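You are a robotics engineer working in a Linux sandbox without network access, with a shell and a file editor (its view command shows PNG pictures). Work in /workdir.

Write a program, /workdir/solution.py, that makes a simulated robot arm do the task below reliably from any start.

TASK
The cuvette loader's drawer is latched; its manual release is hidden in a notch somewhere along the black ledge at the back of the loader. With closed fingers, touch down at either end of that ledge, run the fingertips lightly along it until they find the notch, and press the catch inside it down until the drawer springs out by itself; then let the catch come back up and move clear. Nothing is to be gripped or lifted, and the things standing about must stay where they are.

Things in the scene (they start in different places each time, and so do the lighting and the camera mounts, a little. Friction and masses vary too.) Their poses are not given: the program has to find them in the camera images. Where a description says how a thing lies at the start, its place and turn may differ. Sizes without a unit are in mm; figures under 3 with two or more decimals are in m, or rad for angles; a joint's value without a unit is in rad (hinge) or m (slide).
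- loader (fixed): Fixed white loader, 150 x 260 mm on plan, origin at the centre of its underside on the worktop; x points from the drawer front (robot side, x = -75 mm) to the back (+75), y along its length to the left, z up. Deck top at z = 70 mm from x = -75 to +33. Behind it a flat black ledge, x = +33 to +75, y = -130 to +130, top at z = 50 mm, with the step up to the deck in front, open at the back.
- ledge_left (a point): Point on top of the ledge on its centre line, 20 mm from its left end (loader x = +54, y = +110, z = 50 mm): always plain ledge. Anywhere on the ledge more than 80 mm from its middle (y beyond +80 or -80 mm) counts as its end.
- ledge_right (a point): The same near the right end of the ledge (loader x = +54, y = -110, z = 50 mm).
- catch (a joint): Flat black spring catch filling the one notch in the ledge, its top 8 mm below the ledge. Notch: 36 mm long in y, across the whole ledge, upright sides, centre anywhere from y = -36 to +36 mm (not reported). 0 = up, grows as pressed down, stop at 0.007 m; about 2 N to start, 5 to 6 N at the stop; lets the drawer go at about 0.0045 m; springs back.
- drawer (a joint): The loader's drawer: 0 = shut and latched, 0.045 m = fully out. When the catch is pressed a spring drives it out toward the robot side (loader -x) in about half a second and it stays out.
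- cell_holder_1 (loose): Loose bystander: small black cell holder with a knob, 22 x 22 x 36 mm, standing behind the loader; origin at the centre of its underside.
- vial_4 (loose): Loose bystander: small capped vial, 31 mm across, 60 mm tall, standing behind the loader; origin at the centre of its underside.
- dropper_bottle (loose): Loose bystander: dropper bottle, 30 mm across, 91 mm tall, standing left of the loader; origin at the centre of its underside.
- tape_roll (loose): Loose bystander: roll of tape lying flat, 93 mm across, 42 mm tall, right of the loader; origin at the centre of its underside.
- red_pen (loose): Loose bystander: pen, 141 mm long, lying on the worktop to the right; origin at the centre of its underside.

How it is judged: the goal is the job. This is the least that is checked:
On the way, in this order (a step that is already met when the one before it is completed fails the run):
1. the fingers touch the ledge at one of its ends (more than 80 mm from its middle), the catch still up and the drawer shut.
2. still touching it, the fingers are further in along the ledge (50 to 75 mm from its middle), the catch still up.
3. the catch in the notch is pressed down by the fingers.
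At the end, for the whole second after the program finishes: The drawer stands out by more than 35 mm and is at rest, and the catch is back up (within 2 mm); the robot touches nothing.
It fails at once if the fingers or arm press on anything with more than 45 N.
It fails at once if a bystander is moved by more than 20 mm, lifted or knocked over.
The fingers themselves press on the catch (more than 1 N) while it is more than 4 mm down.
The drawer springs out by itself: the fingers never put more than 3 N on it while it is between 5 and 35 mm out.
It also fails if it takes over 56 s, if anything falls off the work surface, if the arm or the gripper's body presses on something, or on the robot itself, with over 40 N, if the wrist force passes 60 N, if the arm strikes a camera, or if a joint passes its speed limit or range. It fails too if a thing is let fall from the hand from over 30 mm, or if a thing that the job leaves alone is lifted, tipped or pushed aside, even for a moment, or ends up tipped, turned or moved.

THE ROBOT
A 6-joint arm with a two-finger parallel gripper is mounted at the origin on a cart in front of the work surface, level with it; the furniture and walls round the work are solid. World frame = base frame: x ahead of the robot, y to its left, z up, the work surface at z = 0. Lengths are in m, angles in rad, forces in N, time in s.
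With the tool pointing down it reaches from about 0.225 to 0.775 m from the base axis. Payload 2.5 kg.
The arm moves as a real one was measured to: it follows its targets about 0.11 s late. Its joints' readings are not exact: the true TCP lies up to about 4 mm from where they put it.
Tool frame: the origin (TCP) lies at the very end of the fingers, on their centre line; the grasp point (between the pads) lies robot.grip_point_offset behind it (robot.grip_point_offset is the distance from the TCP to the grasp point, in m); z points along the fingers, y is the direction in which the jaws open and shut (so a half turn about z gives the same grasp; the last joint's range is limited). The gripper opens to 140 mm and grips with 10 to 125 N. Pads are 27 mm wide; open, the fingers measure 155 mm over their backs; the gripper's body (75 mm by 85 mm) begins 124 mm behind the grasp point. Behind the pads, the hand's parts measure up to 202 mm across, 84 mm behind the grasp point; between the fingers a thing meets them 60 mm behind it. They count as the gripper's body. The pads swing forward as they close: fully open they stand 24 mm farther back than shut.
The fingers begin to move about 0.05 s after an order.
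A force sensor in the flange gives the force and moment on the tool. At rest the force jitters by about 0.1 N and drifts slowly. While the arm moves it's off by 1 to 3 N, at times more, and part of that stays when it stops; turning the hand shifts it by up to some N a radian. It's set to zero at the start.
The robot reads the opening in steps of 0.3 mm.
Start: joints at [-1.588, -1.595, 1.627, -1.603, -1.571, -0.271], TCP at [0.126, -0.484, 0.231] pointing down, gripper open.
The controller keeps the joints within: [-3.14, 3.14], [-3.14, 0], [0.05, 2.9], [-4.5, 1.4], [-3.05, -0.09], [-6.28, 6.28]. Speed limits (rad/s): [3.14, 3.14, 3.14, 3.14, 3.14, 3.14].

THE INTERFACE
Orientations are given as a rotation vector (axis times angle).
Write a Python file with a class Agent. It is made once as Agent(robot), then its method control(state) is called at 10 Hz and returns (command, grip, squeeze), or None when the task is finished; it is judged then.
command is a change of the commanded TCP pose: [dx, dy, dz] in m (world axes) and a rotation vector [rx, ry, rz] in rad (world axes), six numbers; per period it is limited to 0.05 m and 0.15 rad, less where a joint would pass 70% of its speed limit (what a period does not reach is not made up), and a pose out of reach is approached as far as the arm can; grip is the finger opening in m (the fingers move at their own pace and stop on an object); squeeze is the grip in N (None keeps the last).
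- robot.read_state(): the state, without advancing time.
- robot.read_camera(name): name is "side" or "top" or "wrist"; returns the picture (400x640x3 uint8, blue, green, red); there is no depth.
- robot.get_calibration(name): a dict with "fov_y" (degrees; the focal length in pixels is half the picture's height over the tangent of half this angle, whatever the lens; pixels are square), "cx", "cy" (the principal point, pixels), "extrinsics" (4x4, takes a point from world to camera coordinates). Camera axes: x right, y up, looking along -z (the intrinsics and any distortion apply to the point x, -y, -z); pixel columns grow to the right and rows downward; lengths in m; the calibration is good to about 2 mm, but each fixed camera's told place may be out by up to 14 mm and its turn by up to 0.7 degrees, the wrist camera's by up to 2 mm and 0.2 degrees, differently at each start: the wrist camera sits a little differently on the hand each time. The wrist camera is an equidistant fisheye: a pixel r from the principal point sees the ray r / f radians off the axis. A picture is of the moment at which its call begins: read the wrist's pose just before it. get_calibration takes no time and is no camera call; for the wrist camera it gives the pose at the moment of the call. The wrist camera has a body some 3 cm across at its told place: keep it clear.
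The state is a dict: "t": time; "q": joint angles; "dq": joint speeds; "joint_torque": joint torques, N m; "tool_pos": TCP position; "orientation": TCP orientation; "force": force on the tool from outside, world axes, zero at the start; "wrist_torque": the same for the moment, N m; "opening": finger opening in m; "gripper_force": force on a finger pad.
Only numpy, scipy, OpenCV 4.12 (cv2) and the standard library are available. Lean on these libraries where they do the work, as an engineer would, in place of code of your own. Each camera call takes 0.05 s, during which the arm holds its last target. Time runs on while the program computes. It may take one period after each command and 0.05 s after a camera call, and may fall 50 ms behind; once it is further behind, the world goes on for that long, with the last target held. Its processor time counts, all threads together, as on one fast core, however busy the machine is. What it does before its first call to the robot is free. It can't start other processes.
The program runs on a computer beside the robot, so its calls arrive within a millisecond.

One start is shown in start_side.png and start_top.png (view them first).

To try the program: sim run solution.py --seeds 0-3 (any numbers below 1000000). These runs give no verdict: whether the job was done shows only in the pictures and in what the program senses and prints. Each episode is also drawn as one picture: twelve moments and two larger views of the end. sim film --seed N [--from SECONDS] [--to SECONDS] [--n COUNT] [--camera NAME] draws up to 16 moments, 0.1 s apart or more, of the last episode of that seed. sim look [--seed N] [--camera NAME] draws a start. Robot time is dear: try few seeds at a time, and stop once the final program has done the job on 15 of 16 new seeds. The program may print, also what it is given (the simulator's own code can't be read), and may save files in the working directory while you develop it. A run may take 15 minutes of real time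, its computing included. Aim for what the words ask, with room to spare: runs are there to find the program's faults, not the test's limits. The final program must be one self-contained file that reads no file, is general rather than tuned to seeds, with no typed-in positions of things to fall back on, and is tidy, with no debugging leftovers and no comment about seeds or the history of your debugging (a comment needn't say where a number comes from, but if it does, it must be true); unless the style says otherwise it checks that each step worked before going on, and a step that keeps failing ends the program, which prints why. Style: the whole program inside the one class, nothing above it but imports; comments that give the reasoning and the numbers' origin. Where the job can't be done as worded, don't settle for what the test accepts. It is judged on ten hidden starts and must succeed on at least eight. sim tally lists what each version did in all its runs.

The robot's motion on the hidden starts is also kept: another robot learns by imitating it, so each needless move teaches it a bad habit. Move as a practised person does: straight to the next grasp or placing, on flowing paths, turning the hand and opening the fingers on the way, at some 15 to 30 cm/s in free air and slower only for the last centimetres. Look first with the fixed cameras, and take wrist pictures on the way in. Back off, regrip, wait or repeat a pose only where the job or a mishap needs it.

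View /workdir/start_side.png

View /workdir/start_top.png

```bash
cd /workdir; ls -la; sim --help; nproc; python3 -V
```

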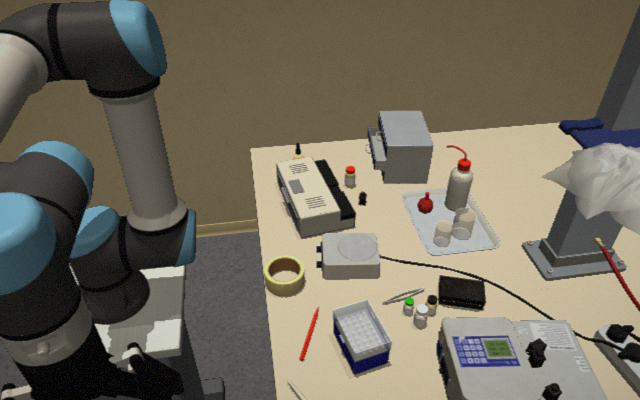

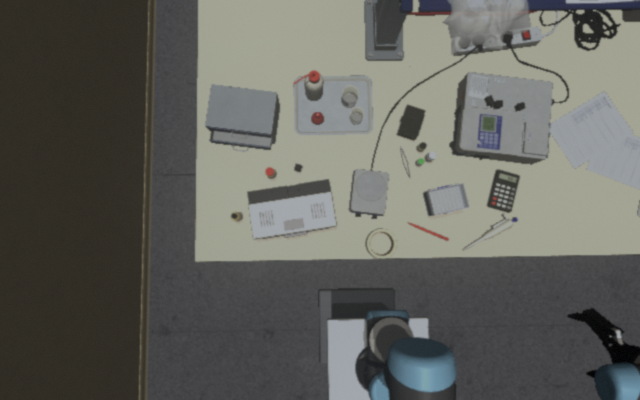

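```text
total 724
drwxr-xr-x  3 agent agent   4096 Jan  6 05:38 .
drwxr-xr-x 23 root  root    4096 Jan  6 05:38 ..
drwxr-xr-x  2 agent agent   4096 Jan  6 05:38 pics
-rw-r--r--  1 agent agent 431555 Jan  1  1970 start_side.png
-rw-r--r--  1 agent agent 293774 Jan  1  1970 start_top.png
usage: sim [-h] {run,look,film,tally} ...

positional arguments:
  {run,look,film,tally}

options:
  -h, --help            show this help message and exit
4
Python 3.13.15
```

```bash
cd /workdir; sim run --help; sim look --help; sim film --help; mkdir -p dev; cat > dev/grab.py <<'E'
import numpy as np, cv2, pickle, time
class Agent:
    def __init__(s, robot):
        s.r=robot
    def control(s, st):
        d={'st':st}
        for n in ('top','side','wrist'):
            d[n]=s.r.read_camera(n); d[n+'_c']=s.r.get_calibration(n)
        print(st, d['top_c'], d['side_c'], d['wrist_c'], s.r.grip_point_offset)
        pickle.dump(d,open('/workdir/dev/g_%d.pkl'%(time.time()*1000),'wb'))
        return None
E
sim run dev/grab.py --seeds 0; ls dev pics
```

```text
usage: sim run [-h] [--seeds SEEDS] [--film] program

positional arguments:
  program

options:
  -h, --help     show this help message and exit
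  --seeds SEEDS
  --film
usage: sim look [-h] [--seed SEED] [--camera CAMERA]

options:
  -h, --help       show this help message and exit
  --seed SEED
  --camera CAMERA
usage: sim film [-h] [--seed SEED] [--from START] [--to STOP] [--n N]
                [--camera CAMERA]

options:
  -h, --help       show this help message and exit
  --seed SEED
  --from START
  --to STOP
  --n N
  --camera CAMERA
seed 0: ran (1.45 s)
  peaks (forces smoothed over 0.04 s; joint_speed as a share of its limit): {'wrist_N': 0.03, 'joint_speed': 0.0}
  printed:
    {'t': 0.0, 'q': array([-1.588308, -1.5945  ,  1.6272  , -1.6035  , -1.5708  , -0.271308]), 'dq': array([ 0.00017032, -0.00032626, -0.00085014, -0.00030937, -0.00129689,
            0.00020894]), 'joint_torque': array([ 5.89519167e-03, -2.23431015e+01, -2.37262525e+01, -2.65832762e+00,
           -1.87565454e-03,  2.66289068e-03]), 'tool_pos': array([ 0.12554292, -0.48399115,  0.23119886]), 'orientation': array([ 2.48471618e+00, -1.92243534e+00, -1.17426358e-06]), 'force': array([0., 0., 0.]), 'wrist_torque': array([-4.73592192e-05, -6.66359344e-04,  4.03087697e-04]), 'gripper_force': 0.0, 'opening': 0.140007} {'fov_y': 50.31368965593172, 'cx': 315.68501338288746, 'cy': 197.5729594690365, 'extrinsics': array([[-3.01413502e-03, -9.99994913e-01,  1.04393069e-03,
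             2.05152693e-01],
           [ 9.96263988e-01, -2.91278633e-03,  8.63109607e-02,
            -5.30547819e-01],
           [-8.63074809e-02,  1.30018344e-03,  9.96267699e-01,
            -1.33358554e+00],
           [ 0.00000000e+00,  0.00000000e+00,  0.00000000e+00,
             1.00000000e+00]])} {'fov_y': 43.4757656135901, 'cx': 321.7958693177547, 'cy': 202.56968087421828, 'extrinsics': array([[ 0.98191903, -0.18768626, -0.02467561, -0.45655349],
           [ 0.13809967,  0.62106608,  0.77149556, -0.22650479],
           [-0.12947393, -0.76095387,  0.63575601, -1.14454131],
           [ 0.        ,  0.        ,  0.        ,  1.        ]])} {'fov_y': 60.45633443735957, 'cx': 323.05101742097014, 'cy': 200.80053378490777, 'extrinsics': array([[-0.96794451, -0.25116118,  0.00122254,  0.02071891],
           [ 0.24436135, -0.94284168, -0.22657691, -0.45780692],
           [ 0.05805998, -0.21901514,  0.97399251, -0.5740207 ],
           [ 0.        ,  0.        ,  0.        ,  1.        ]])} 0.0188
1 run
dev:
g_1799213902161.pkl
grab.py

pics:
```

```bash
cd /workdir; sim run dev/grab.py --seeds 1-7 | grep seed; ls dev pics; cat > dev/v.py <<'E'
import pickle,glob,cv2,numpy as np
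from scipy.spatial.transform import Rotation as R
D=[pickle.load(open(f,'rb')) for f in sorted(glob.glob('dev/g_*.pkl'))]
def ortho(img,c,z,x0=.25,x1=.75,y0=0,y1=.65,s=.001):
    xs=np.arange(x1,x0,-s); ys=np.arange(y1,y0,-s)
    X,Y=np.meshgrid(xs,ys,indexing='ij')
    P=np.stack([X,Y,0*X+z,0*X+1],-1)@c['extrinsics'].T
    f=200/np.tan(np.radians(c['fov_y']/2))
    return cv2.remap(img,(c['cx']+f*P[...,0]/-P[...,2]).astype('f4'),(c['cy']-f*P[...,1]/-P[...,2]).astype('f4'),cv2.INTER_CUBIC)
for n in('top','side'):
  o=[ortho(d[n],d[n+'_c'],.05) for d in D]
  cv2.imwrite('dev/o_%s.png'%n,np.vstack([np.hstack(o[i:i+2]) for i in (0,2,4,6)]))
cv2.imwrite('dev/w.png',D[0]['wrist'])
for d in D:
    T=np.eye(4);T[:3,:3]=R.from_rotvec(d['st']['orientation']).as_matrix();T[:3,3]=d['st']['tool_pos']
    print(d['st']['q'],np.linalg.inv(d['wrist_c']['extrinsics']@T).round(3), np.linalg.inv(d['top_c']['extrinsics'])[:3,3],np.linalg.inv(d['side_c']['extrinsics'])[:3,3])
E
python3 dev/v.py
```

View /workdir/dev/o_top.png

View /workdir/dev/o_side.png

View /workdir/dev/w.png

```text
seed 1: ran (1.45 s)
seed 2: ran (1.45 s)
seed 3: ran (1.45 s)
seed 4: ran (1.45 s)
seed 5: ran (1.45 s)
seed 6: ran (1.45 s)
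seed 7: ran (1.45 s)
dev:
g_1799213902161.pkl
g_1799213919811.pkl
g_1799213919818.pkl
g_1799213919839.pkl
g_1799213920485.pkl
g_1799213923560.pkl
g_1799213923654.pkl
g_1799213923764.pkl
grab.py

pics:
[-1.588308 -1.5945    1.6272   -1.6035   -1.5708   -0.271308] [[ 0.     0.974  0.227  0.076]
 [ 1.     0.    -0.001 -0.021]
 [-0.001  0.227 -0.974 -0.224]
 [ 0.     0.     0.     1.   ]] [0.41408564 0.20534018 1.37418613] [ 0.33139053 -0.81595751  0.89113073]
[-1.588296 -1.5945    1.6272   -1.6035   -1.5708   -0.271296] [[ 0.     0.974  0.227  0.076]
 [ 1.     0.    -0.001 -0.021]
 [-0.001  0.227 -0.974 -0.224]
 [ 0.     0.     0.     1.   ]] [0.39725272 0.18631905 1.40115738] [ 0.3564883  -0.81192178  0.91179672]
[-1.588296 -1.5945    1.6272   -1.6035   -1.5708   -0.271296] [[ 0.     0.974  0.227  0.076]
 [ 1.     0.    -0.001 -0.021]
 [-0.001  0.227 -0.974 -0.224]
 [ 0.     0.     0.     1.   ]] [0.40396765 0.19766946 1.36335042] [ 0.34919602 -0.81179751  0.91529469]
[-1.588296 -1.5945    1.6272   -1.6035   -1.5708   -0.271296] [[ 0.     0.974  0.227  0.076]
 [ 1.     0.    -0.001 -0.021]
 [-0.001  0.227 -0.974 -0.224]
 [ 0.     0.     0.     1.   ]] [0.41157215 0.18639097 1.39438662] [ 0.3308259  -0.81080633  0.90989037]
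[-1.588296 -1.5945    1.6272   -1.6035   -1.5708   -0.271296] [[ 0.     0.974  0.227  0.076]
 [ 1.     0.    -0.001 -0.021]
 [-0.001  0.227 -0.974 -0.224]
 [ 0.     0.     0.     1.   ]] [0.4077983  0.19471469 1.35645163] [ 0.3378435  -0.81328153  0.91608005]
[-1.588296 -1.5945    1.6272   -1.6035   -1.5708   -0.271308] [[ 0.     0.974  0.227  0.076]
 [ 1.     0.    -0.001 -0.021]
 [-0.001  0.227 -0.974 -0.224]
 [ 0.     0.     0.     1.   ]] [0.38473073 0.19344974 1.38881035] [ 0.35575057 -0.82277572  0.90561399]
[-1.588308 -1.5945    1.6272   -1.6035   -1.5708   -0.271296] [[ 0.     0.974  0.227  0.076]
 [ 1.     0.    -0.001 -0.021]
 [-0.001  0.227 -0.974 -0.224]
 [ 0.     0.     0.     1.   ]] [0.38897329 0.17672309 1.39543102] [ 0.33095558 -0.81351043  0.92165101]
[-1.588296 -1.5945    1.6272   -1.6035   -1.5708   -0.271308] [[ 0.     0.974  0.227  0.076]
 [ 1.     0.    -0.001 -0.021]
 [-0.001  0.227 -0.974 -0.224]
 [ 0.     0.     0.     1.   ]] [0.40327637 0.2023671  1.36214291] [ 0.33123199 -0.83051696  0.89026916]
```

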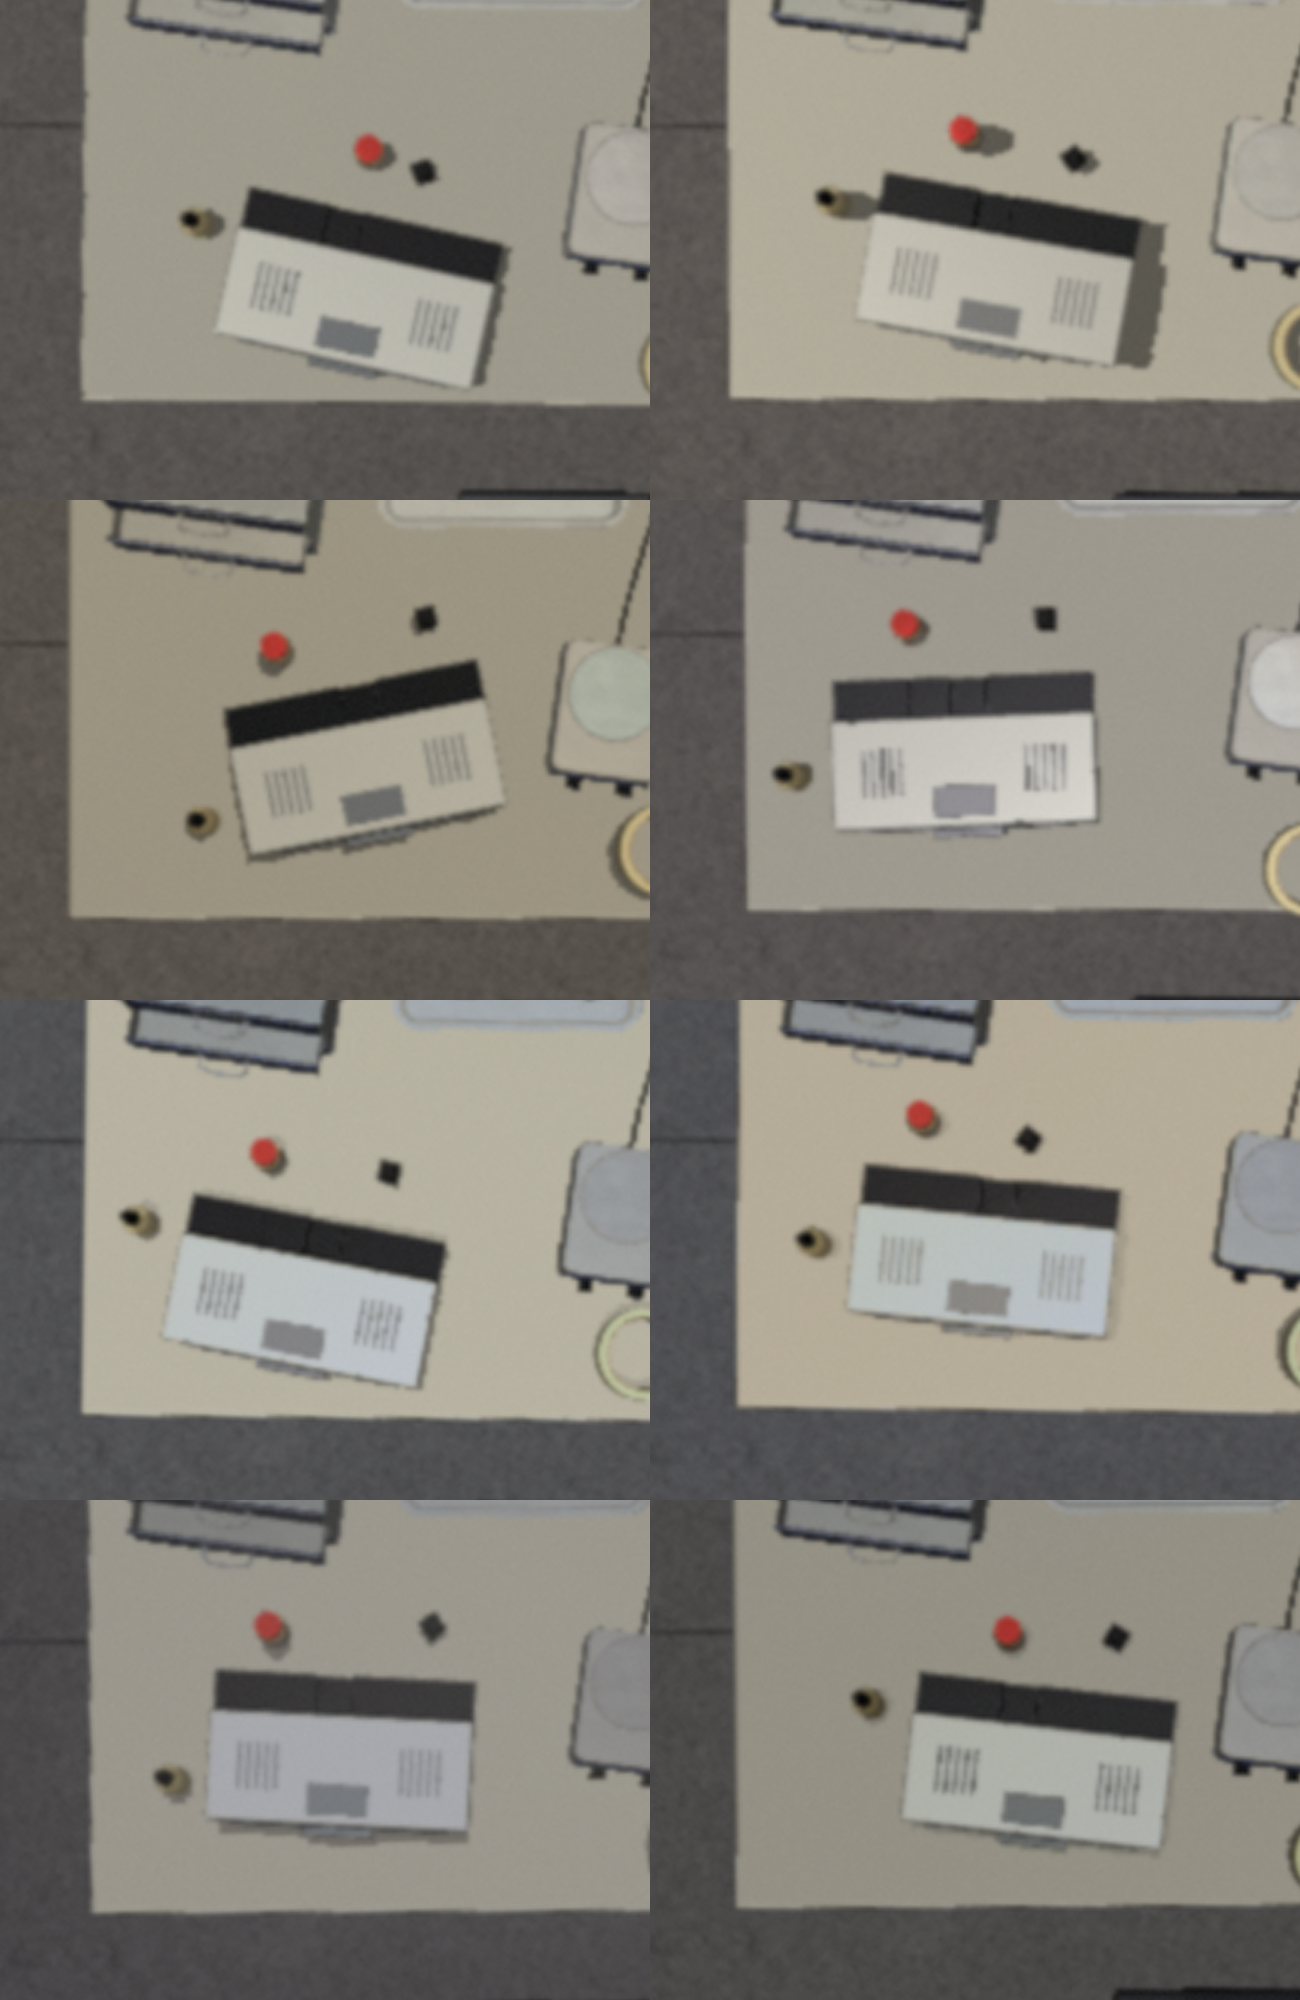

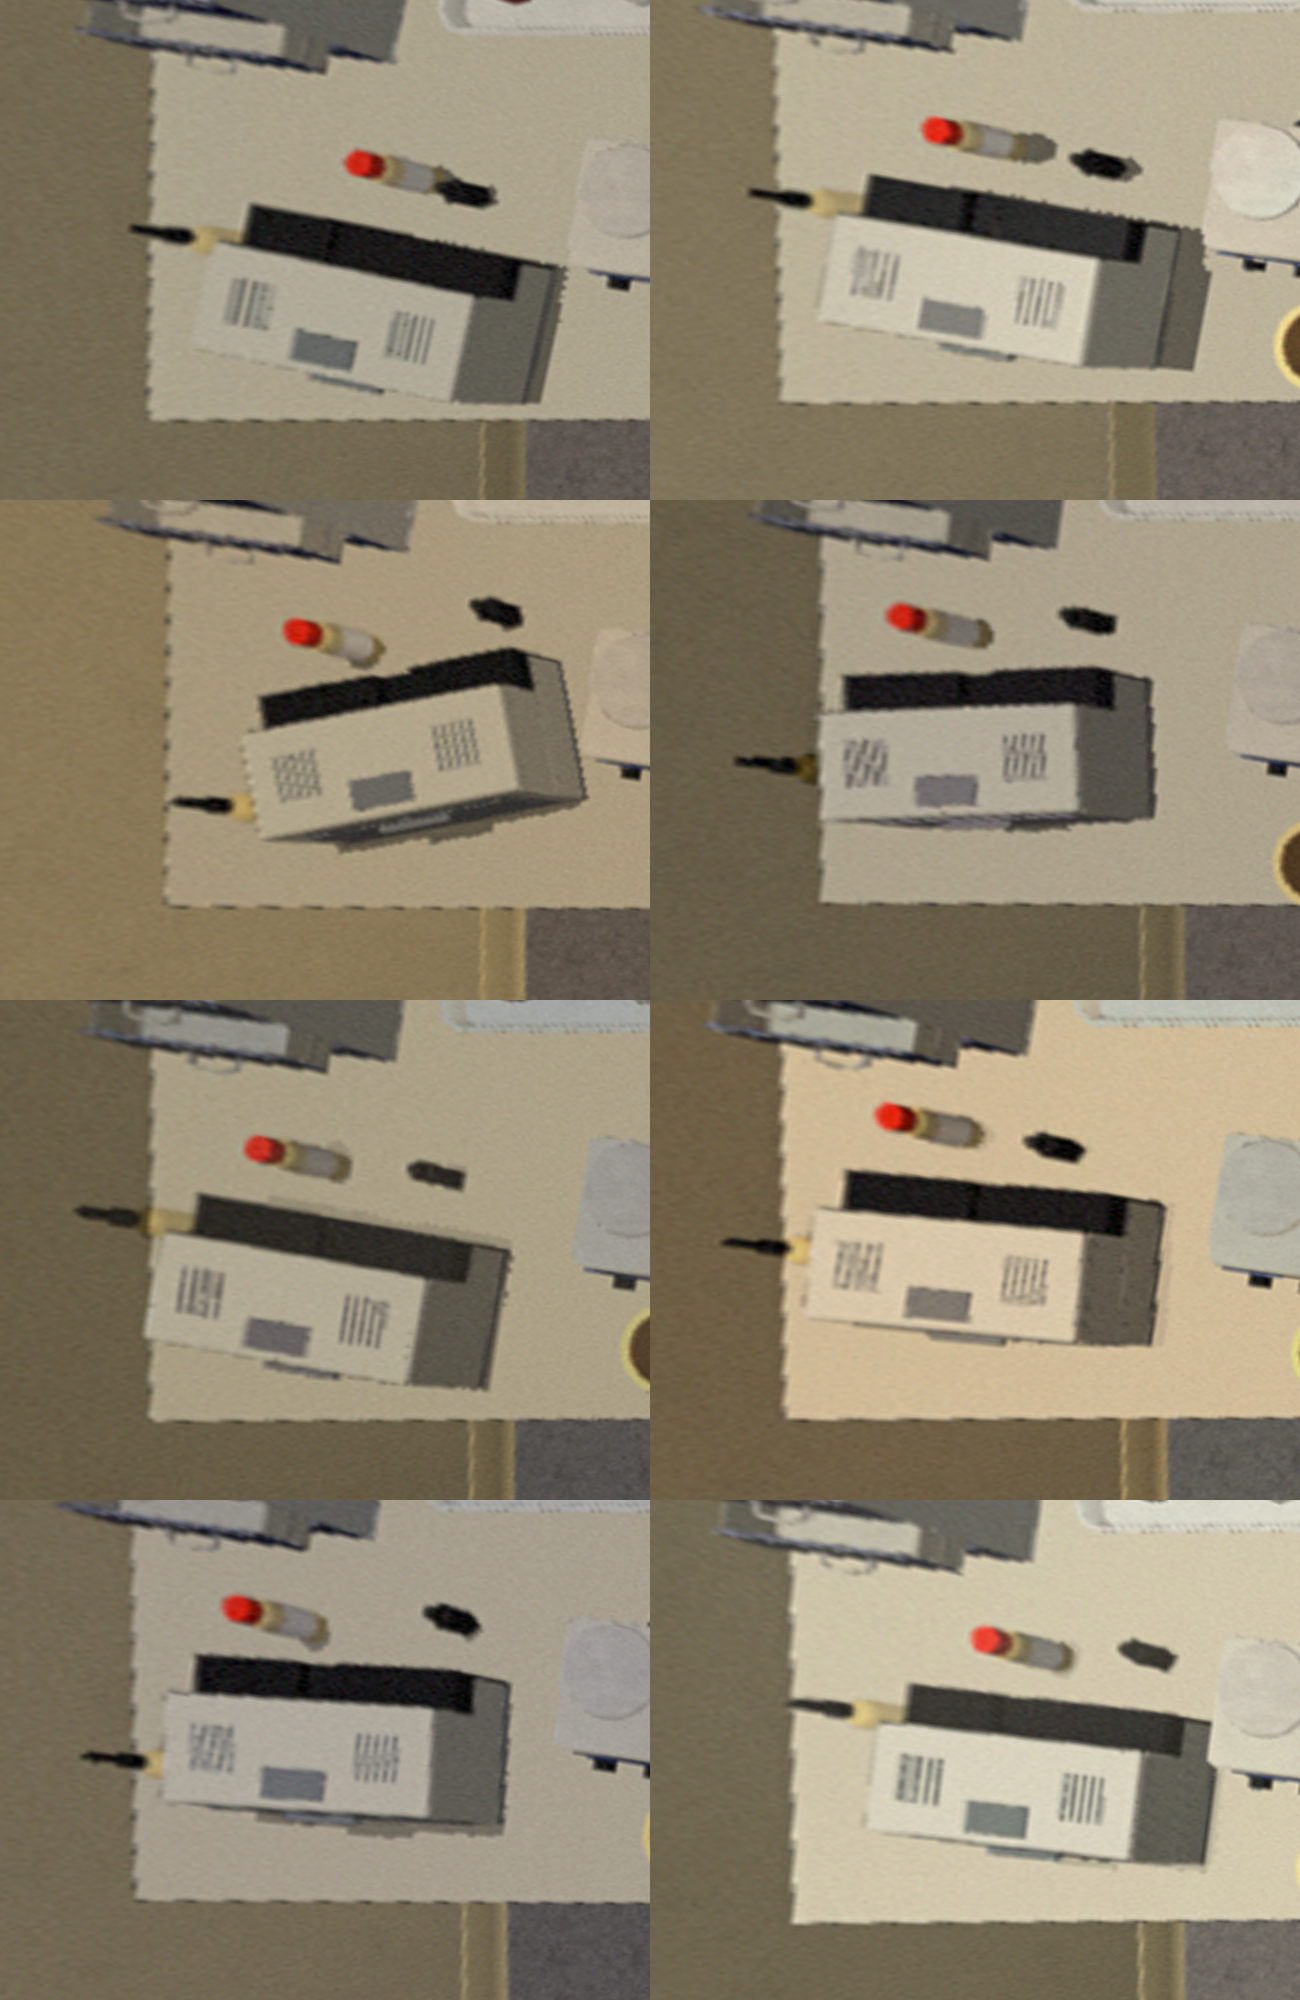

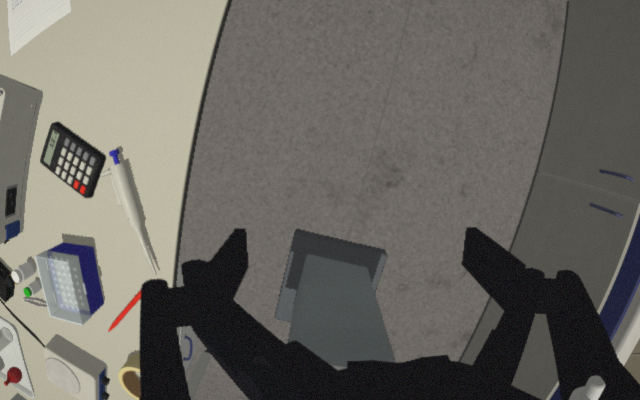

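```bash
cd /workdir; cat > dev/appr.py <<'E'
import numpy as np, cv2, pickle, time
from scipy.spatial.transform import Rotation as R
class Agent:
    def __init__(s, robot):
        s.r=robot; s.g=s.run()
    def project(s,P,c,fish=False):
        E=np.asarray(c['extrinsics']);p=(P@E[:3,:3].T+E[:3,3])*[1,-1,-1]
        f=200/np.tan(np.radians(c['fov_y']/2))
        r=np.hypot(p[...,0],p[...,1])+1e-12
        k=np.arctan2(r,p[...,2])/r if fish else 1/p[...,2]
        return (f*p[...,:2]*k[...,None]+[c['cx'],c['cy']]).astype('f4')
    def coarse(s,img,c):
        px=.004
        xs=np.arange(.15,.85,px);ys=np.arange(-.7,.75,px)
        X,Y=np.meshgrid(xs,ys,indexing='ij')
        o=cv2.remap(np.log(img.max(2).astype('f4')+10),s.project(np.dstack([X,Y,0*X+.05]),c),None,cv2.INTER_LINEAR,borderMode=cv2.BORDER_REPLICATE)
        best=(-1,)
        g=np.arange(-40,41)*px; U,V=np.meshgrid(g,g,indexing='ij')
        for yaw in np.radians(np.arange(-45,46,3)):
            a=U*np.cos(yaw)+V*np.sin(yaw); b=-U*np.sin(yaw)+V*np.cos(yaw)
            d=(abs(a)<.021)&(abs(b)<.13); l=(abs(a)<.04)&(abs(b)<.15)&~d
            k=(l/l.sum()-d/d.sum()).astype('f4')
            m=cv2.filter2D(o,-1,k)
            _,v,_,(j,i)=cv2.minMaxLoc(m)
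            if v>best[0]: best=(v,xs[i],ys[j],yaw)
        return best
    def control(s,st):
        s.st=st
        return next(s.g,None)
    def run(s):
        t0=time.process_time()
        v,x,y,yaw=s.coarse(s.r.read_camera('top'),s.r.get_calibration('top'))
        print(v,x,y,yaw,time.process_time()-t0)
        p0=s.st['tool_pos'].copy();R0=R.from_rotvec(s.st['orientation'])
        g=np.array([x+.105*np.sin(yaw),y-.105*np.cos(yaw),.09])
        R1=R.from_euler('xz',[np.pi,yaw]); rv=(R1*R0.inv()).as_rotvec()
        p=p0;sp=0;log=[];N=40
        for i in range(1,N+6):
            u=min(i/N,1);u=u*u*(3-2*u)
            q=p0+(g-p0)*(1-(1-u)**1.5);q[2]=p0[2]+(g[2]-p0[2])*u**3
            w=min(u/.8,1)
            if i>18 and i%3==0:
                c=s.r.get_calibration('wrist');log.append((s.r.read_camera('wrist'),c,s.st))
            yield np.r_[q-p,rv*(w-sp)],0.,20
            p=q;sp=w
            print(round(s.st['t'],3),q.round(4),s.st['tool_pos'].round(4),s.st['force'].round(2),round(s.st['opening'],4))
        pickle.dump(dict(log=log,est=(x,y,yaw),side=(s.r.read_camera('side'),s.r.get_calibration('side')),top=(s.r.read_camera('top'),s.r.get_calibration('top'))),open('/workdir/dev/a_%d.pkl'%(time.time()*1000),'wb'))
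E
cat > dev/t.py <<'E'
import pickle,glob,sys;sys.path.insert(0,'dev')
from appr import *
a=Agent(None)
for f in sorted(glob.glob('dev/g_*.pkl')):
    d=pickle.load(open(f,'rb'));print(a.coarse(d['top'],d['top_c']))
E
python3 dev/t.py; sim run dev/appr.py --seeds 1; cat > dev/v2.py <<'E'
import pickle,glob,cv2,numpy as np
d=pickle.load(open(sorted(glob.glob('dev/a_*.pkl'))[-1],'rb'))
L=[l[0] for l in d['log']][1:]+[d['side'][0],d['top'][0]]
L=L[-10:]
cv2.imwrite('dev/w.png',np.vstack([np.hstack(L[i:i+2]) for i in range(0,10,2)]))
E
python3 dev/v2.py
```

View /workdir/dev/w.png

```text
(1.1227846145629883, np.float64(0.5140000000000003), np.float64(0.2760000000000009), np.float64(-0.20943951023931956))
(1.0715643167495728, np.float64(0.5340000000000004), np.float64(0.2880000000000009), np.float64(-0.15707963267948966))
(1.2426329851150513, np.float64(0.5460000000000004), np.float64(0.29600000000000093), np.float64(0.20943951023931956))
(0.8381716012954712, np.float64(0.5540000000000004), np.float64(0.33600000000000096), np.float64(0.05235987755982989))
(1.1472244262695312, np.float64(0.5140000000000003), np.float64(0.33600000000000096), np.float64(-0.20943951023931956))
(1.0117684602737427, np.float64(0.5540000000000004), np.float64(0.31200000000000094), np.float64(-0.10471975511965978))
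(0.7979068756103516, np.float64(0.5540000000000004), np.float64(0.30400000000000094), np.float64(-0.05235987755982989))
(0.9904912710189819, np.float64(0.5420000000000004), np.float64(0.2520000000000009), np.float64(-0.10471975511965978))
seed 1: ran (6.48 s, 0.08 s of it while the program computed)
  peaks (forces smoothed over 0.04 s; joint_speed as a share of its limit): {'wrist_N': 2.89, 'joint_speed': 0.31}
  printed:
    1.2426329851150513 0.5460000000000004 0.29600000000000093 0.20943951023931956 0.09020916400000001
    0.233 [ 0.1268 -0.4821  0.2312] [ 0.1258 -0.4836  0.2312] [ 0.09 -0.57 -0.57] 0.1302
    0.333 [ 0.1303 -0.4766  0.2312] [ 0.1272 -0.4814  0.2311] [-0.17 -0.41  0.12] 0.1051
    0.433 [ 0.1361 -0.4678  0.2312] [ 0.1308 -0.4759  0.2311] [-0.47  0.   -0.28] 0.08
    0.533 [ 0.144  -0.4557  0.2312] [ 0.1366 -0.4671  0.2311] [-1.43  0.56  0.56] 0.0553
    0.633 [ 0.1537 -0.4408  0.2312] [ 0.1444 -0.4552  0.2312] [-0.42  0.38 -0.91] 0.0302
    0.733 [ 0.1652 -0.4232  0.2312] [ 0.1542 -0.4404  0.2312] [-0.84  0.58 -1.79] 0.0051
    0.833 [ 0.1783 -0.4032  0.2311] [ 0.1657 -0.4229  0.2312] [-0.35  0.04  0.33] 0.0
    0.933 [ 0.1927 -0.3811  0.231 ] [ 0.1787 -0.4031  0.2312] [-0.98  0.49 -0.68] 0.0
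    1.033 [ 0.2084 -0.3572  0.2309] [ 0.1932 -0.3811  0.2311] [-0.2  -0.72  1.69] 0.0
    1.133 [ 0.225  -0.3316  0.2307] [ 0.2089 -0.3572  0.231 ] [-0.4   0.89 -0.21] 0.0
    1.233 [ 0.2426 -0.3048  0.2303] [ 0.2256 -0.3318  0.2307] [ 0.13  1.36 -0.2 ] 0.0
    1.333 [ 0.2608 -0.2769  0.2298] [ 0.2432 -0.3051  0.2304] [1.96 0.49 1.12] 0.0
    1.433 [ 0.2795 -0.2482  0.229 ] [ 0.2614 -0.2773  0.2298] [ 3.42  2.8  -1.74] 0.0
    1.533 [ 0.2986 -0.219   0.228 ] [ 0.2801 -0.2488  0.2291] [0.57 2.55 0.49] 0.0
    1.633 [ 0.3179 -0.1895  0.2267] [ 0.2992 -0.2197  0.2281] [ 0.23  2.78 -0.81] 0.0
    1.733 [ 0.3371 -0.16    0.225 ] [ 0.3184 -0.1904  0.2267] [ 1.    2.73 -0.42] 0.0
    1.833 [ 0.3563 -0.1307  0.2229] [ 0.3375 -0.161   0.2251] [1.22 2.4  2.08] 0.0
    1.933 [ 0.3751 -0.1018  0.2203] [ 0.3566 -0.1318  0.223 ] [ 3.2   3.15 -0.62] 0.0
    2.033 [ 0.3936 -0.0736  0.2172] [ 0.3754 -0.103   0.2204] [1.59 3.56 0.03] 0.0
    2.133 [ 0.4115 -0.0462  0.2135] [ 0.3937 -0.0748  0.2173] [-0.35  4.9  -0.39] 0.0
    2.283 [ 0.4287 -0.0198  0.2093] [ 0.4138 -0.0433  0.2131] [1.39 2.38 1.31] 0.0
    2.383 [0.4452 0.0055 0.2044] [ 0.4291 -0.0204  0.2094] [1.63 4.11 0.61] 0.0
    2.483 [0.4608 0.0294 0.1989] [0.4452 0.0043 0.2045] [ 2.2   4.01 -0.42] 0.0
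    2.633 [0.4755 0.0519 0.1928] [0.4627 0.0318 0.1981] [0.61 3.09 1.17] 0.0
    2.733 [0.4891 0.0728 0.1861] [0.4756 0.0513 0.1929] [0.5  3.48 0.82] 0.0
    2.833 [0.5017 0.092  0.1789] [0.489  0.0718 0.1863] [1.4  4.62 0.55] 0.0
    2.983 [0.5131 0.1095 0.1712] [0.5031 0.0939 0.1779] [-0.32  3.68  0.14] 0.0
    3.083 [0.5234 0.1253 0.1632] [0.5132 0.1091 0.1713] [ 0.45  4.4  -0.8 ] 0.0
    3.183 [0.5326 0.1393 0.1548] [0.5232 0.1245 0.1633] [ 0.8   4.99 -0.07] 0.0
    3.333 [0.5405 0.1515 0.1464] [0.5335 0.1406 0.1538] [-0.63  4.64 -0.23] 0.0
    3.433 [0.5473 0.1619 0.1379] [0.5405 0.1511 0.1465] [1.34 5.04 0.8 ] 0.0
    3.533 [0.553  0.1706 0.1296] [0.5471 0.1613 0.1381] [-0.26  5.64 -0.62] 0.0
    3.683 [0.5576 0.1776 0.1217] [0.5535 0.1713 0.1286] [ 0.43  4.93 -0.57] 0.0
    3.783 [0.5612 0.1832 0.1142] [0.5575 0.1773 0.1218] [1.1  6.1  0.05] 0.0
    3.883 [0.5639 0.1873 0.1074] [0.561  0.1828 0.1144] [0.91 5.05 0.34] 0.0
    4.033 [0.5658 0.1901 0.1015] [0.564  0.1875 0.1067] [0.32 5.61 0.07] 0.0
    4.133 [0.5669 0.1919 0.0967] [0.5656 0.1899 0.1017] [ 1.25  5.15 -0.16] 0.0
    4.233 [0.5676 0.1929 0.093 ] [0.5668 0.1917 0.097 ] [ 1.21  4.55 -0.4 ] 0.0
    4.383 [0.5678 0.1932 0.0908] [0.5675 0.1929 0.0928] [0.43 5.8  0.09] 0.0
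    4.483 [0.5678 0.1933 0.09  ] [0.5677 0.1932 0.091 ] [ 0.52  4.96 -0.12] 0.0
    4.583 [0.5678 0.1933 0.09  ] [0.5678 0.1933 0.0902] [0.81 5.06 0.02] 0.0
    4.733 [0.5678 0.1933 0.09  ] [0.5678 0.1933 0.09  ] [ 0.57  4.81 -0.13] 0.0
    4.833 [0.5678 0.1933 0.09  ] [0.5678 0.1933 0.09  ] [0.55 4.99 0.05] 0.0
    4.933 [0.5678 0.1933 0.09  ] [0.5678 0.1933 0.09  ] [0.5  5.08 0.05] 0.0
    5.083 [0.5678 0.1933 0.09  ] [0.5678 0.1933 0.09  ] [0.51 5.3  0.05] 0.0
seed 1 drawn, picture: /workdir/pics/film_9_1.png
1 run
```

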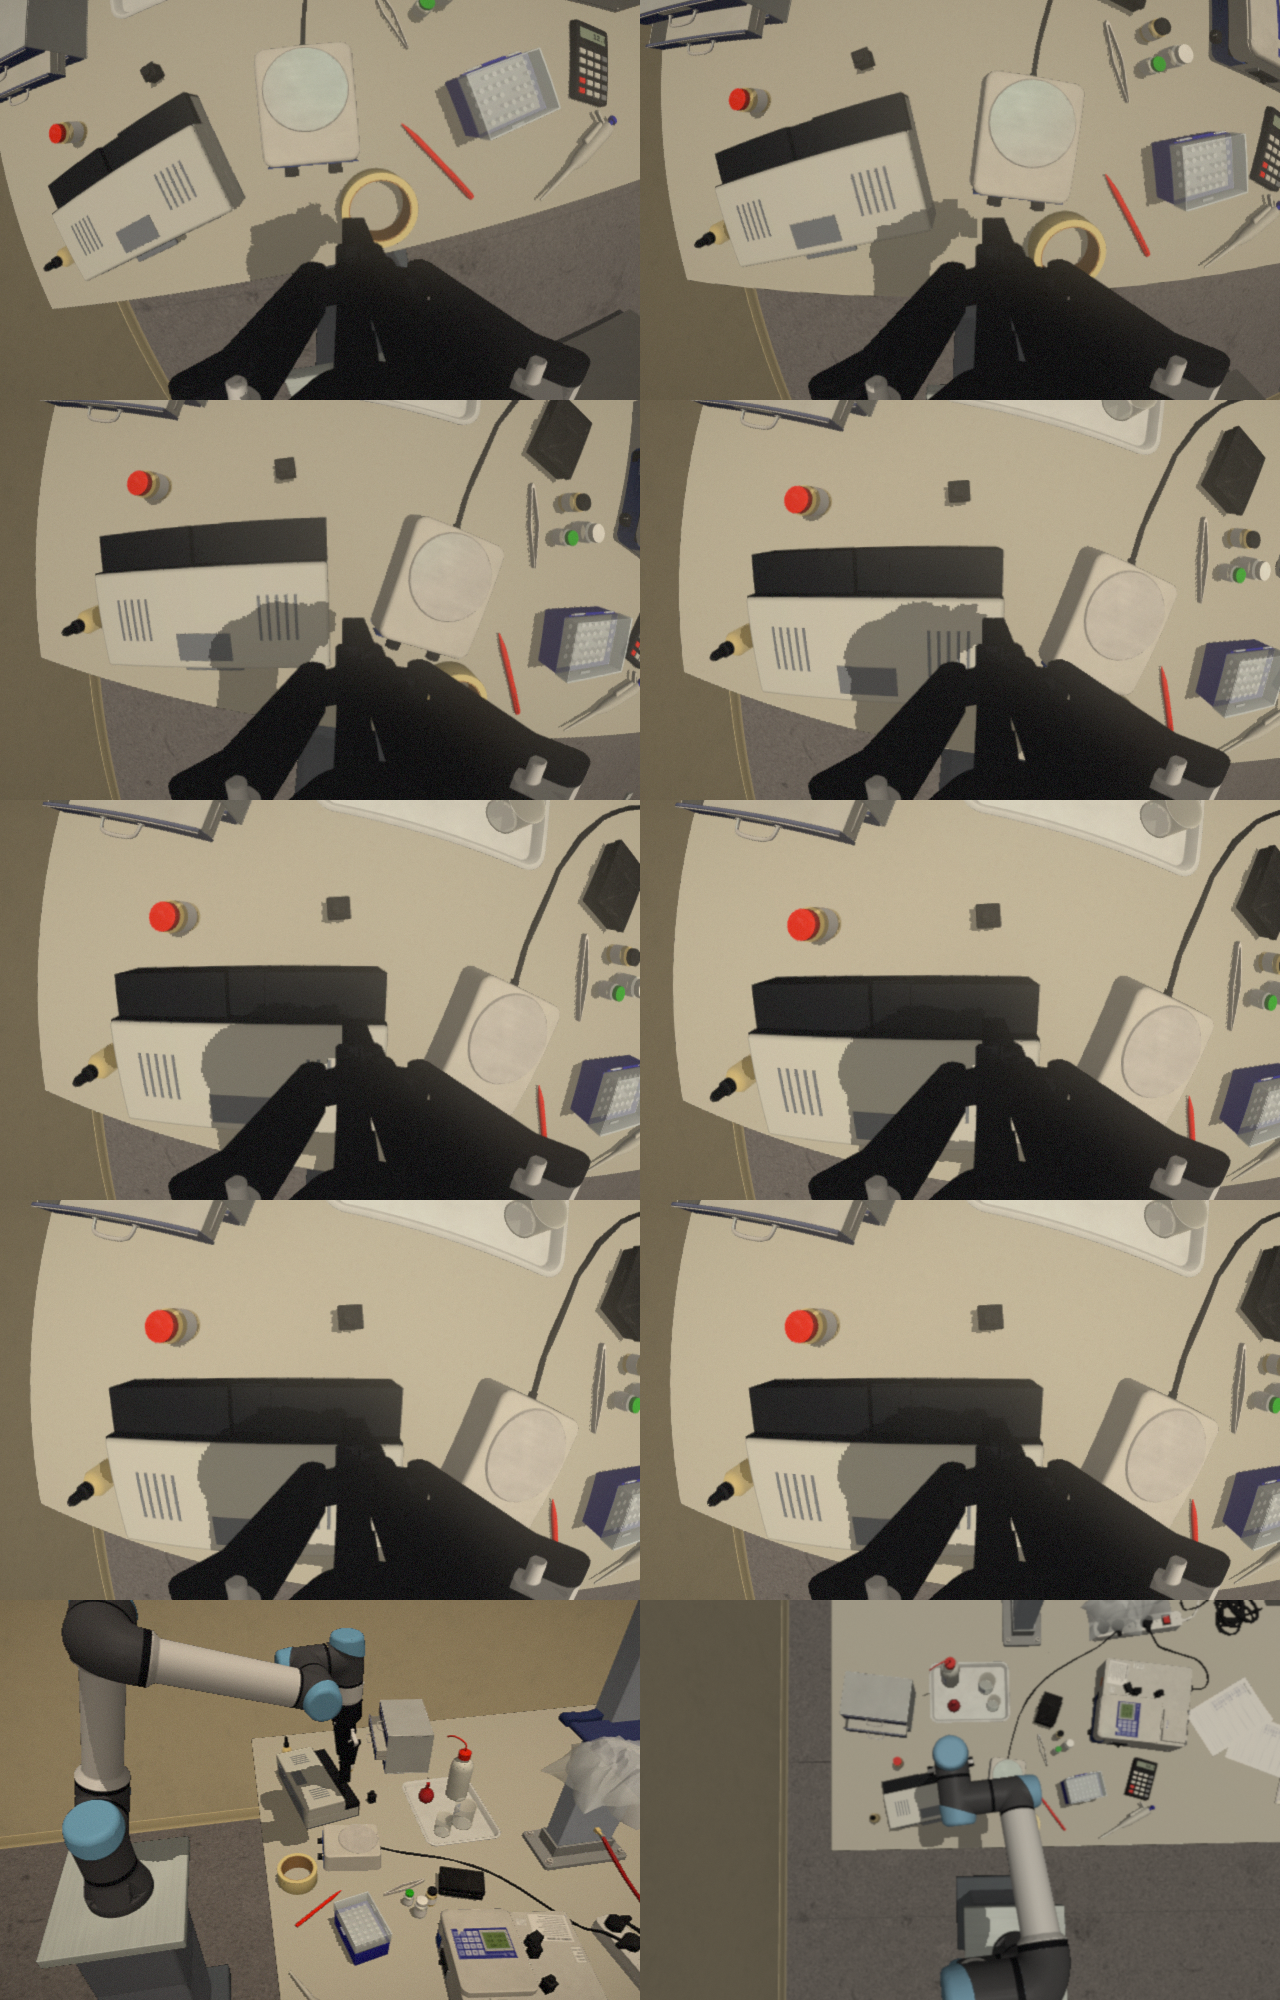

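```bash
cd /workdir; cat > dev/vis.py <<'E'
import cv2, numpy as np
from scipy.optimize import least_squares
from scipy.spatial.transform import Rotation
class Vis:
    LEDGE_Z=.05; DECK_Z=.07; HALF_W=.021; HALF_L=.13
    @staticmethod
    def axes(yaw):
        return Rotation.from_euler('z', yaw).as_matrix()
    def look(self, name):
        cal = self.robot.get_calibration(name)
        return self.mk(self.robot.read_camera(name),cal,name)
    def mk(self,image,cal,name):
        ext = np.asarray(cal['extrinsics'])
        return dict(grey=image.max(axis=2).astype(np.float32), ext=ext, eye=np.linalg.inv(ext)[:3, 3],
                    focal=image.shape[0] / 2 / np.tan(np.radians(cal['fov_y']) / 2),
                    centre=np.array([cal['cx'], cal['cy']]), fisheye=name == 'wrist')
    @staticmethod
    def sample(view, points):
        p = (points @ view['ext'][:3, :3].T + view['ext'][:3, 3]) * [1, -1, -1]
        r = np.hypot(p[..., 0], p[..., 1]) + 1e-12
        scale = np.arctan2(r, p[..., 2]) / r if view['fisheye'] else 1 / p[..., 2]
        pixels = view['focal'] * p[..., :2] * scale[..., None] + view['centre']
        return cv2.remap(view['grey'], pixels.astype(np.float32), None, cv2.INTER_LINEAR, borderMode=cv2.BORDER_REPLICATE)
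    def find_bar(self, view, middle, span, yaws):
        cell=.004
        n=40
        g = np.arange(-n, n+1) * cell
        u, v = np.meshgrid(g, g, indexing='ij')
        xs, ys = (m + np.arange(-s - n*cell, s + n*cell, cell) for m, s in zip(middle, span))
        plan = np.dstack(np.broadcast_arrays(xs[:, None], ys[None], self.LEDGE_Z))
        plan = np.log(self.sample(view, plan) + 10)
        best = (-np.inf, None)
        for yaw in yaws:
            a = abs(u * np.cos(yaw) + v * np.sin(yaw)); b = abs(v * np.cos(yaw) - u * np.sin(yaw))
            bar = (a < self.HALF_W) & (b < self.HALF_L)
            rim = (a < self.HALF_W + .02) & (b < self.HALF_L + .02) & ~bar
            kernel = (rim / rim.sum() - bar / bar.sum()).astype(np.float32)
            _, score, _, (j, i) = cv2.minMaxLoc(cv2.matchTemplate(plan, kernel, cv2.TM_CCORR))
            if score > best[0]:
                best = (score, np.array([xs[i + n], ys[j + n], self.LEDGE_Z, yaw]))
        return best
    def edge_rays(self, view, pose):
        rot = self.axes(pose[3]); eye = (view['eye'] - pose[:3]) @ rot
        offs = np.arange(-.010, .0101, .0005)
        out=[]
        for axis, sign, height in ((0,-1,self.DECK_Z-self.LEDGE_Z),(0,1,0),(1,1,0),(1,-1,0)):
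            half=(self.HALF_W,self.HALF_L)
            if height==0 and sign*eye[axis] > half[axis]+.01: continue
            along = np.linspace(-.12,.12,30) if axis==0 else np.linspace(-.008,.016,10)
            pts=np.zeros((len(along),len(offs),3)); pts[...,axis]=sign*(half[axis]+offs); pts[...,1-axis]=along[:,None]; pts[...,2]=height
            world=pts@rot.T+pose[:3]
            prof=cv2.GaussianBlur(self.sample(view,world),(5,1),1)
            rise=np.gradient(prof,axis=1)
            rel=rise/(prof+10)
            for w,r,q,p in zip(world,rise,rel,prof):
                k=5+np.argmax(q[5:-5])
                if p[k+5]+10<1.4*(p[k-5]+10): continue
                wt=np.maximum(r[k-4:k+6],0)**2
                out.append([*view['eye'],*(wt@w[k-4:k+6]/wt.sum()-view['eye']),axis,sign*half[axis],height])
        return np.array(out).reshape(-1,9)
    def fit(self, rays, pose, wz=.3):
        eye,d,axis,place,height=rays[:,:3],rays[:,3:6],rays[:,6].astype(int),rays[:,7],rays[:,8]
        def miss(p):
            hit=eye+d*((p[2]+height-eye[:,2])/d[:,2])[:,None]
            loc=(hit-p[:3])@self.axes(p[3])
            return np.r_[loc[np.arange(len(rays)),axis]-place,wz*(p[2]-self.LEDGE_Z)]
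        r=least_squares(miss,pose,loss='cauchy',f_scale=.001,x_scale=[1,1,1,10])
        return r.x,r.fun[:-1]
E
cat > dev/t2.py <<'E'
import pickle,glob,sys,time;sys.path.insert(0,'dev')
from vis import *
np.set_printoptions(precision=4,suppress=True,linewidth=200)
a=Vis()
d=pickle.load(open(sorted(glob.glob('dev/a_*.pkl'))[-1],'rb'))
x,y,yaw=d['est'];A=[]
for im,c,st in d['log']:
    t=time.process_time()
    v=a.mk(im,c,'wrist');s,p=a.find_bar(v,(x,y),(.045,.045),yaw+np.radians([-3,0,3]))
    r=a.edge_rays(v,p);q,res=a.fit(r,p);r=a.edge_rays(v,q);q,res=a.fit(r,q);q0,_=a.fit(r,np.r_[q[:2],.05,q[3]],100);A.append(r)
    print(st['tool_pos'],round(s,2),p,q,q0,len(r),(abs(res)<.001).sum(),a.fit(np.vstack(A),q)[0],round(time.process_time()-t,3))
E
python3 dev/t2.py
```

```text
[ 0.3937 -0.0748  0.2173] 1.1 [0.557  0.275  0.05   0.2094] [0.552  0.2769 0.0519 0.2005] [0.5523 0.2793 0.05   0.2004] 68 63 [0.552  0.2769 0.0519 0.2005] 0.024
[0.4452 0.0043 0.2045] 1.17 [0.553  0.279  0.05   0.2094] [0.5528 0.2787 0.0497 0.202 ] [0.5528 0.2784 0.05   0.202 ] 68 64 [0.5526 0.2797 0.0492 0.2012] 0.019
[0.489  0.0718 0.1863] 1.16 [0.553  0.279  0.05   0.2094] [0.5533 0.2798 0.0477 0.2024] [0.5536 0.2778 0.05   0.2025] 69 65 [0.5529 0.2807 0.0478 0.2016] 0.022
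[0.5232 0.1245 0.1633] 1.13 [0.553  0.279  0.05   0.2094] [0.5537 0.2797 0.0472 0.2021] [0.554  0.2789 0.05   0.2023] 79 79 [0.5533 0.2801 0.0475 0.2018] 0.024
[0.5471 0.1613 0.1381] 1.06 [0.553  0.279  0.05   0.2094] [0.5545 0.2796 0.0473 0.2021] [0.5551 0.2794 0.05   0.2021] 50 50 [0.5535 0.2799 0.047  0.2018] 0.019
[0.561  0.1828 0.1144] 0.96 [0.553  0.279  0.05   0.2094] [0.555  0.2795 0.0472 0.2028] [0.5558 0.2797 0.05   0.2029] 48 48 [0.5536 0.2799 0.0467 0.2017] 0.018
[0.5668 0.1917 0.097 ] 0.92 [0.553  0.279  0.05   0.2094] [0.5553 0.2795 0.0473 0.2027] [0.5562 0.2799 0.05   0.2027] 47 47 [0.5537 0.2799 0.0464 0.2015] 0.019
[0.5678 0.1933 0.0902] 0.91 [0.553  0.279  0.05   0.2094] [0.5554 0.2795 0.0473 0.203 ] [0.5563 0.2799 0.05   0.203 ] 46 46 [0.5538 0.2799 0.0462 0.2014] 0.019
[0.5678 0.1933 0.09  ] 0.91 [0.553  0.279  0.05   0.2094] [0.5553 0.2795 0.0473 0.2031] [0.5563 0.2799 0.05   0.2031] 46 46 [0.5539 0.2799 0.0461 0.2012] 0.02
```

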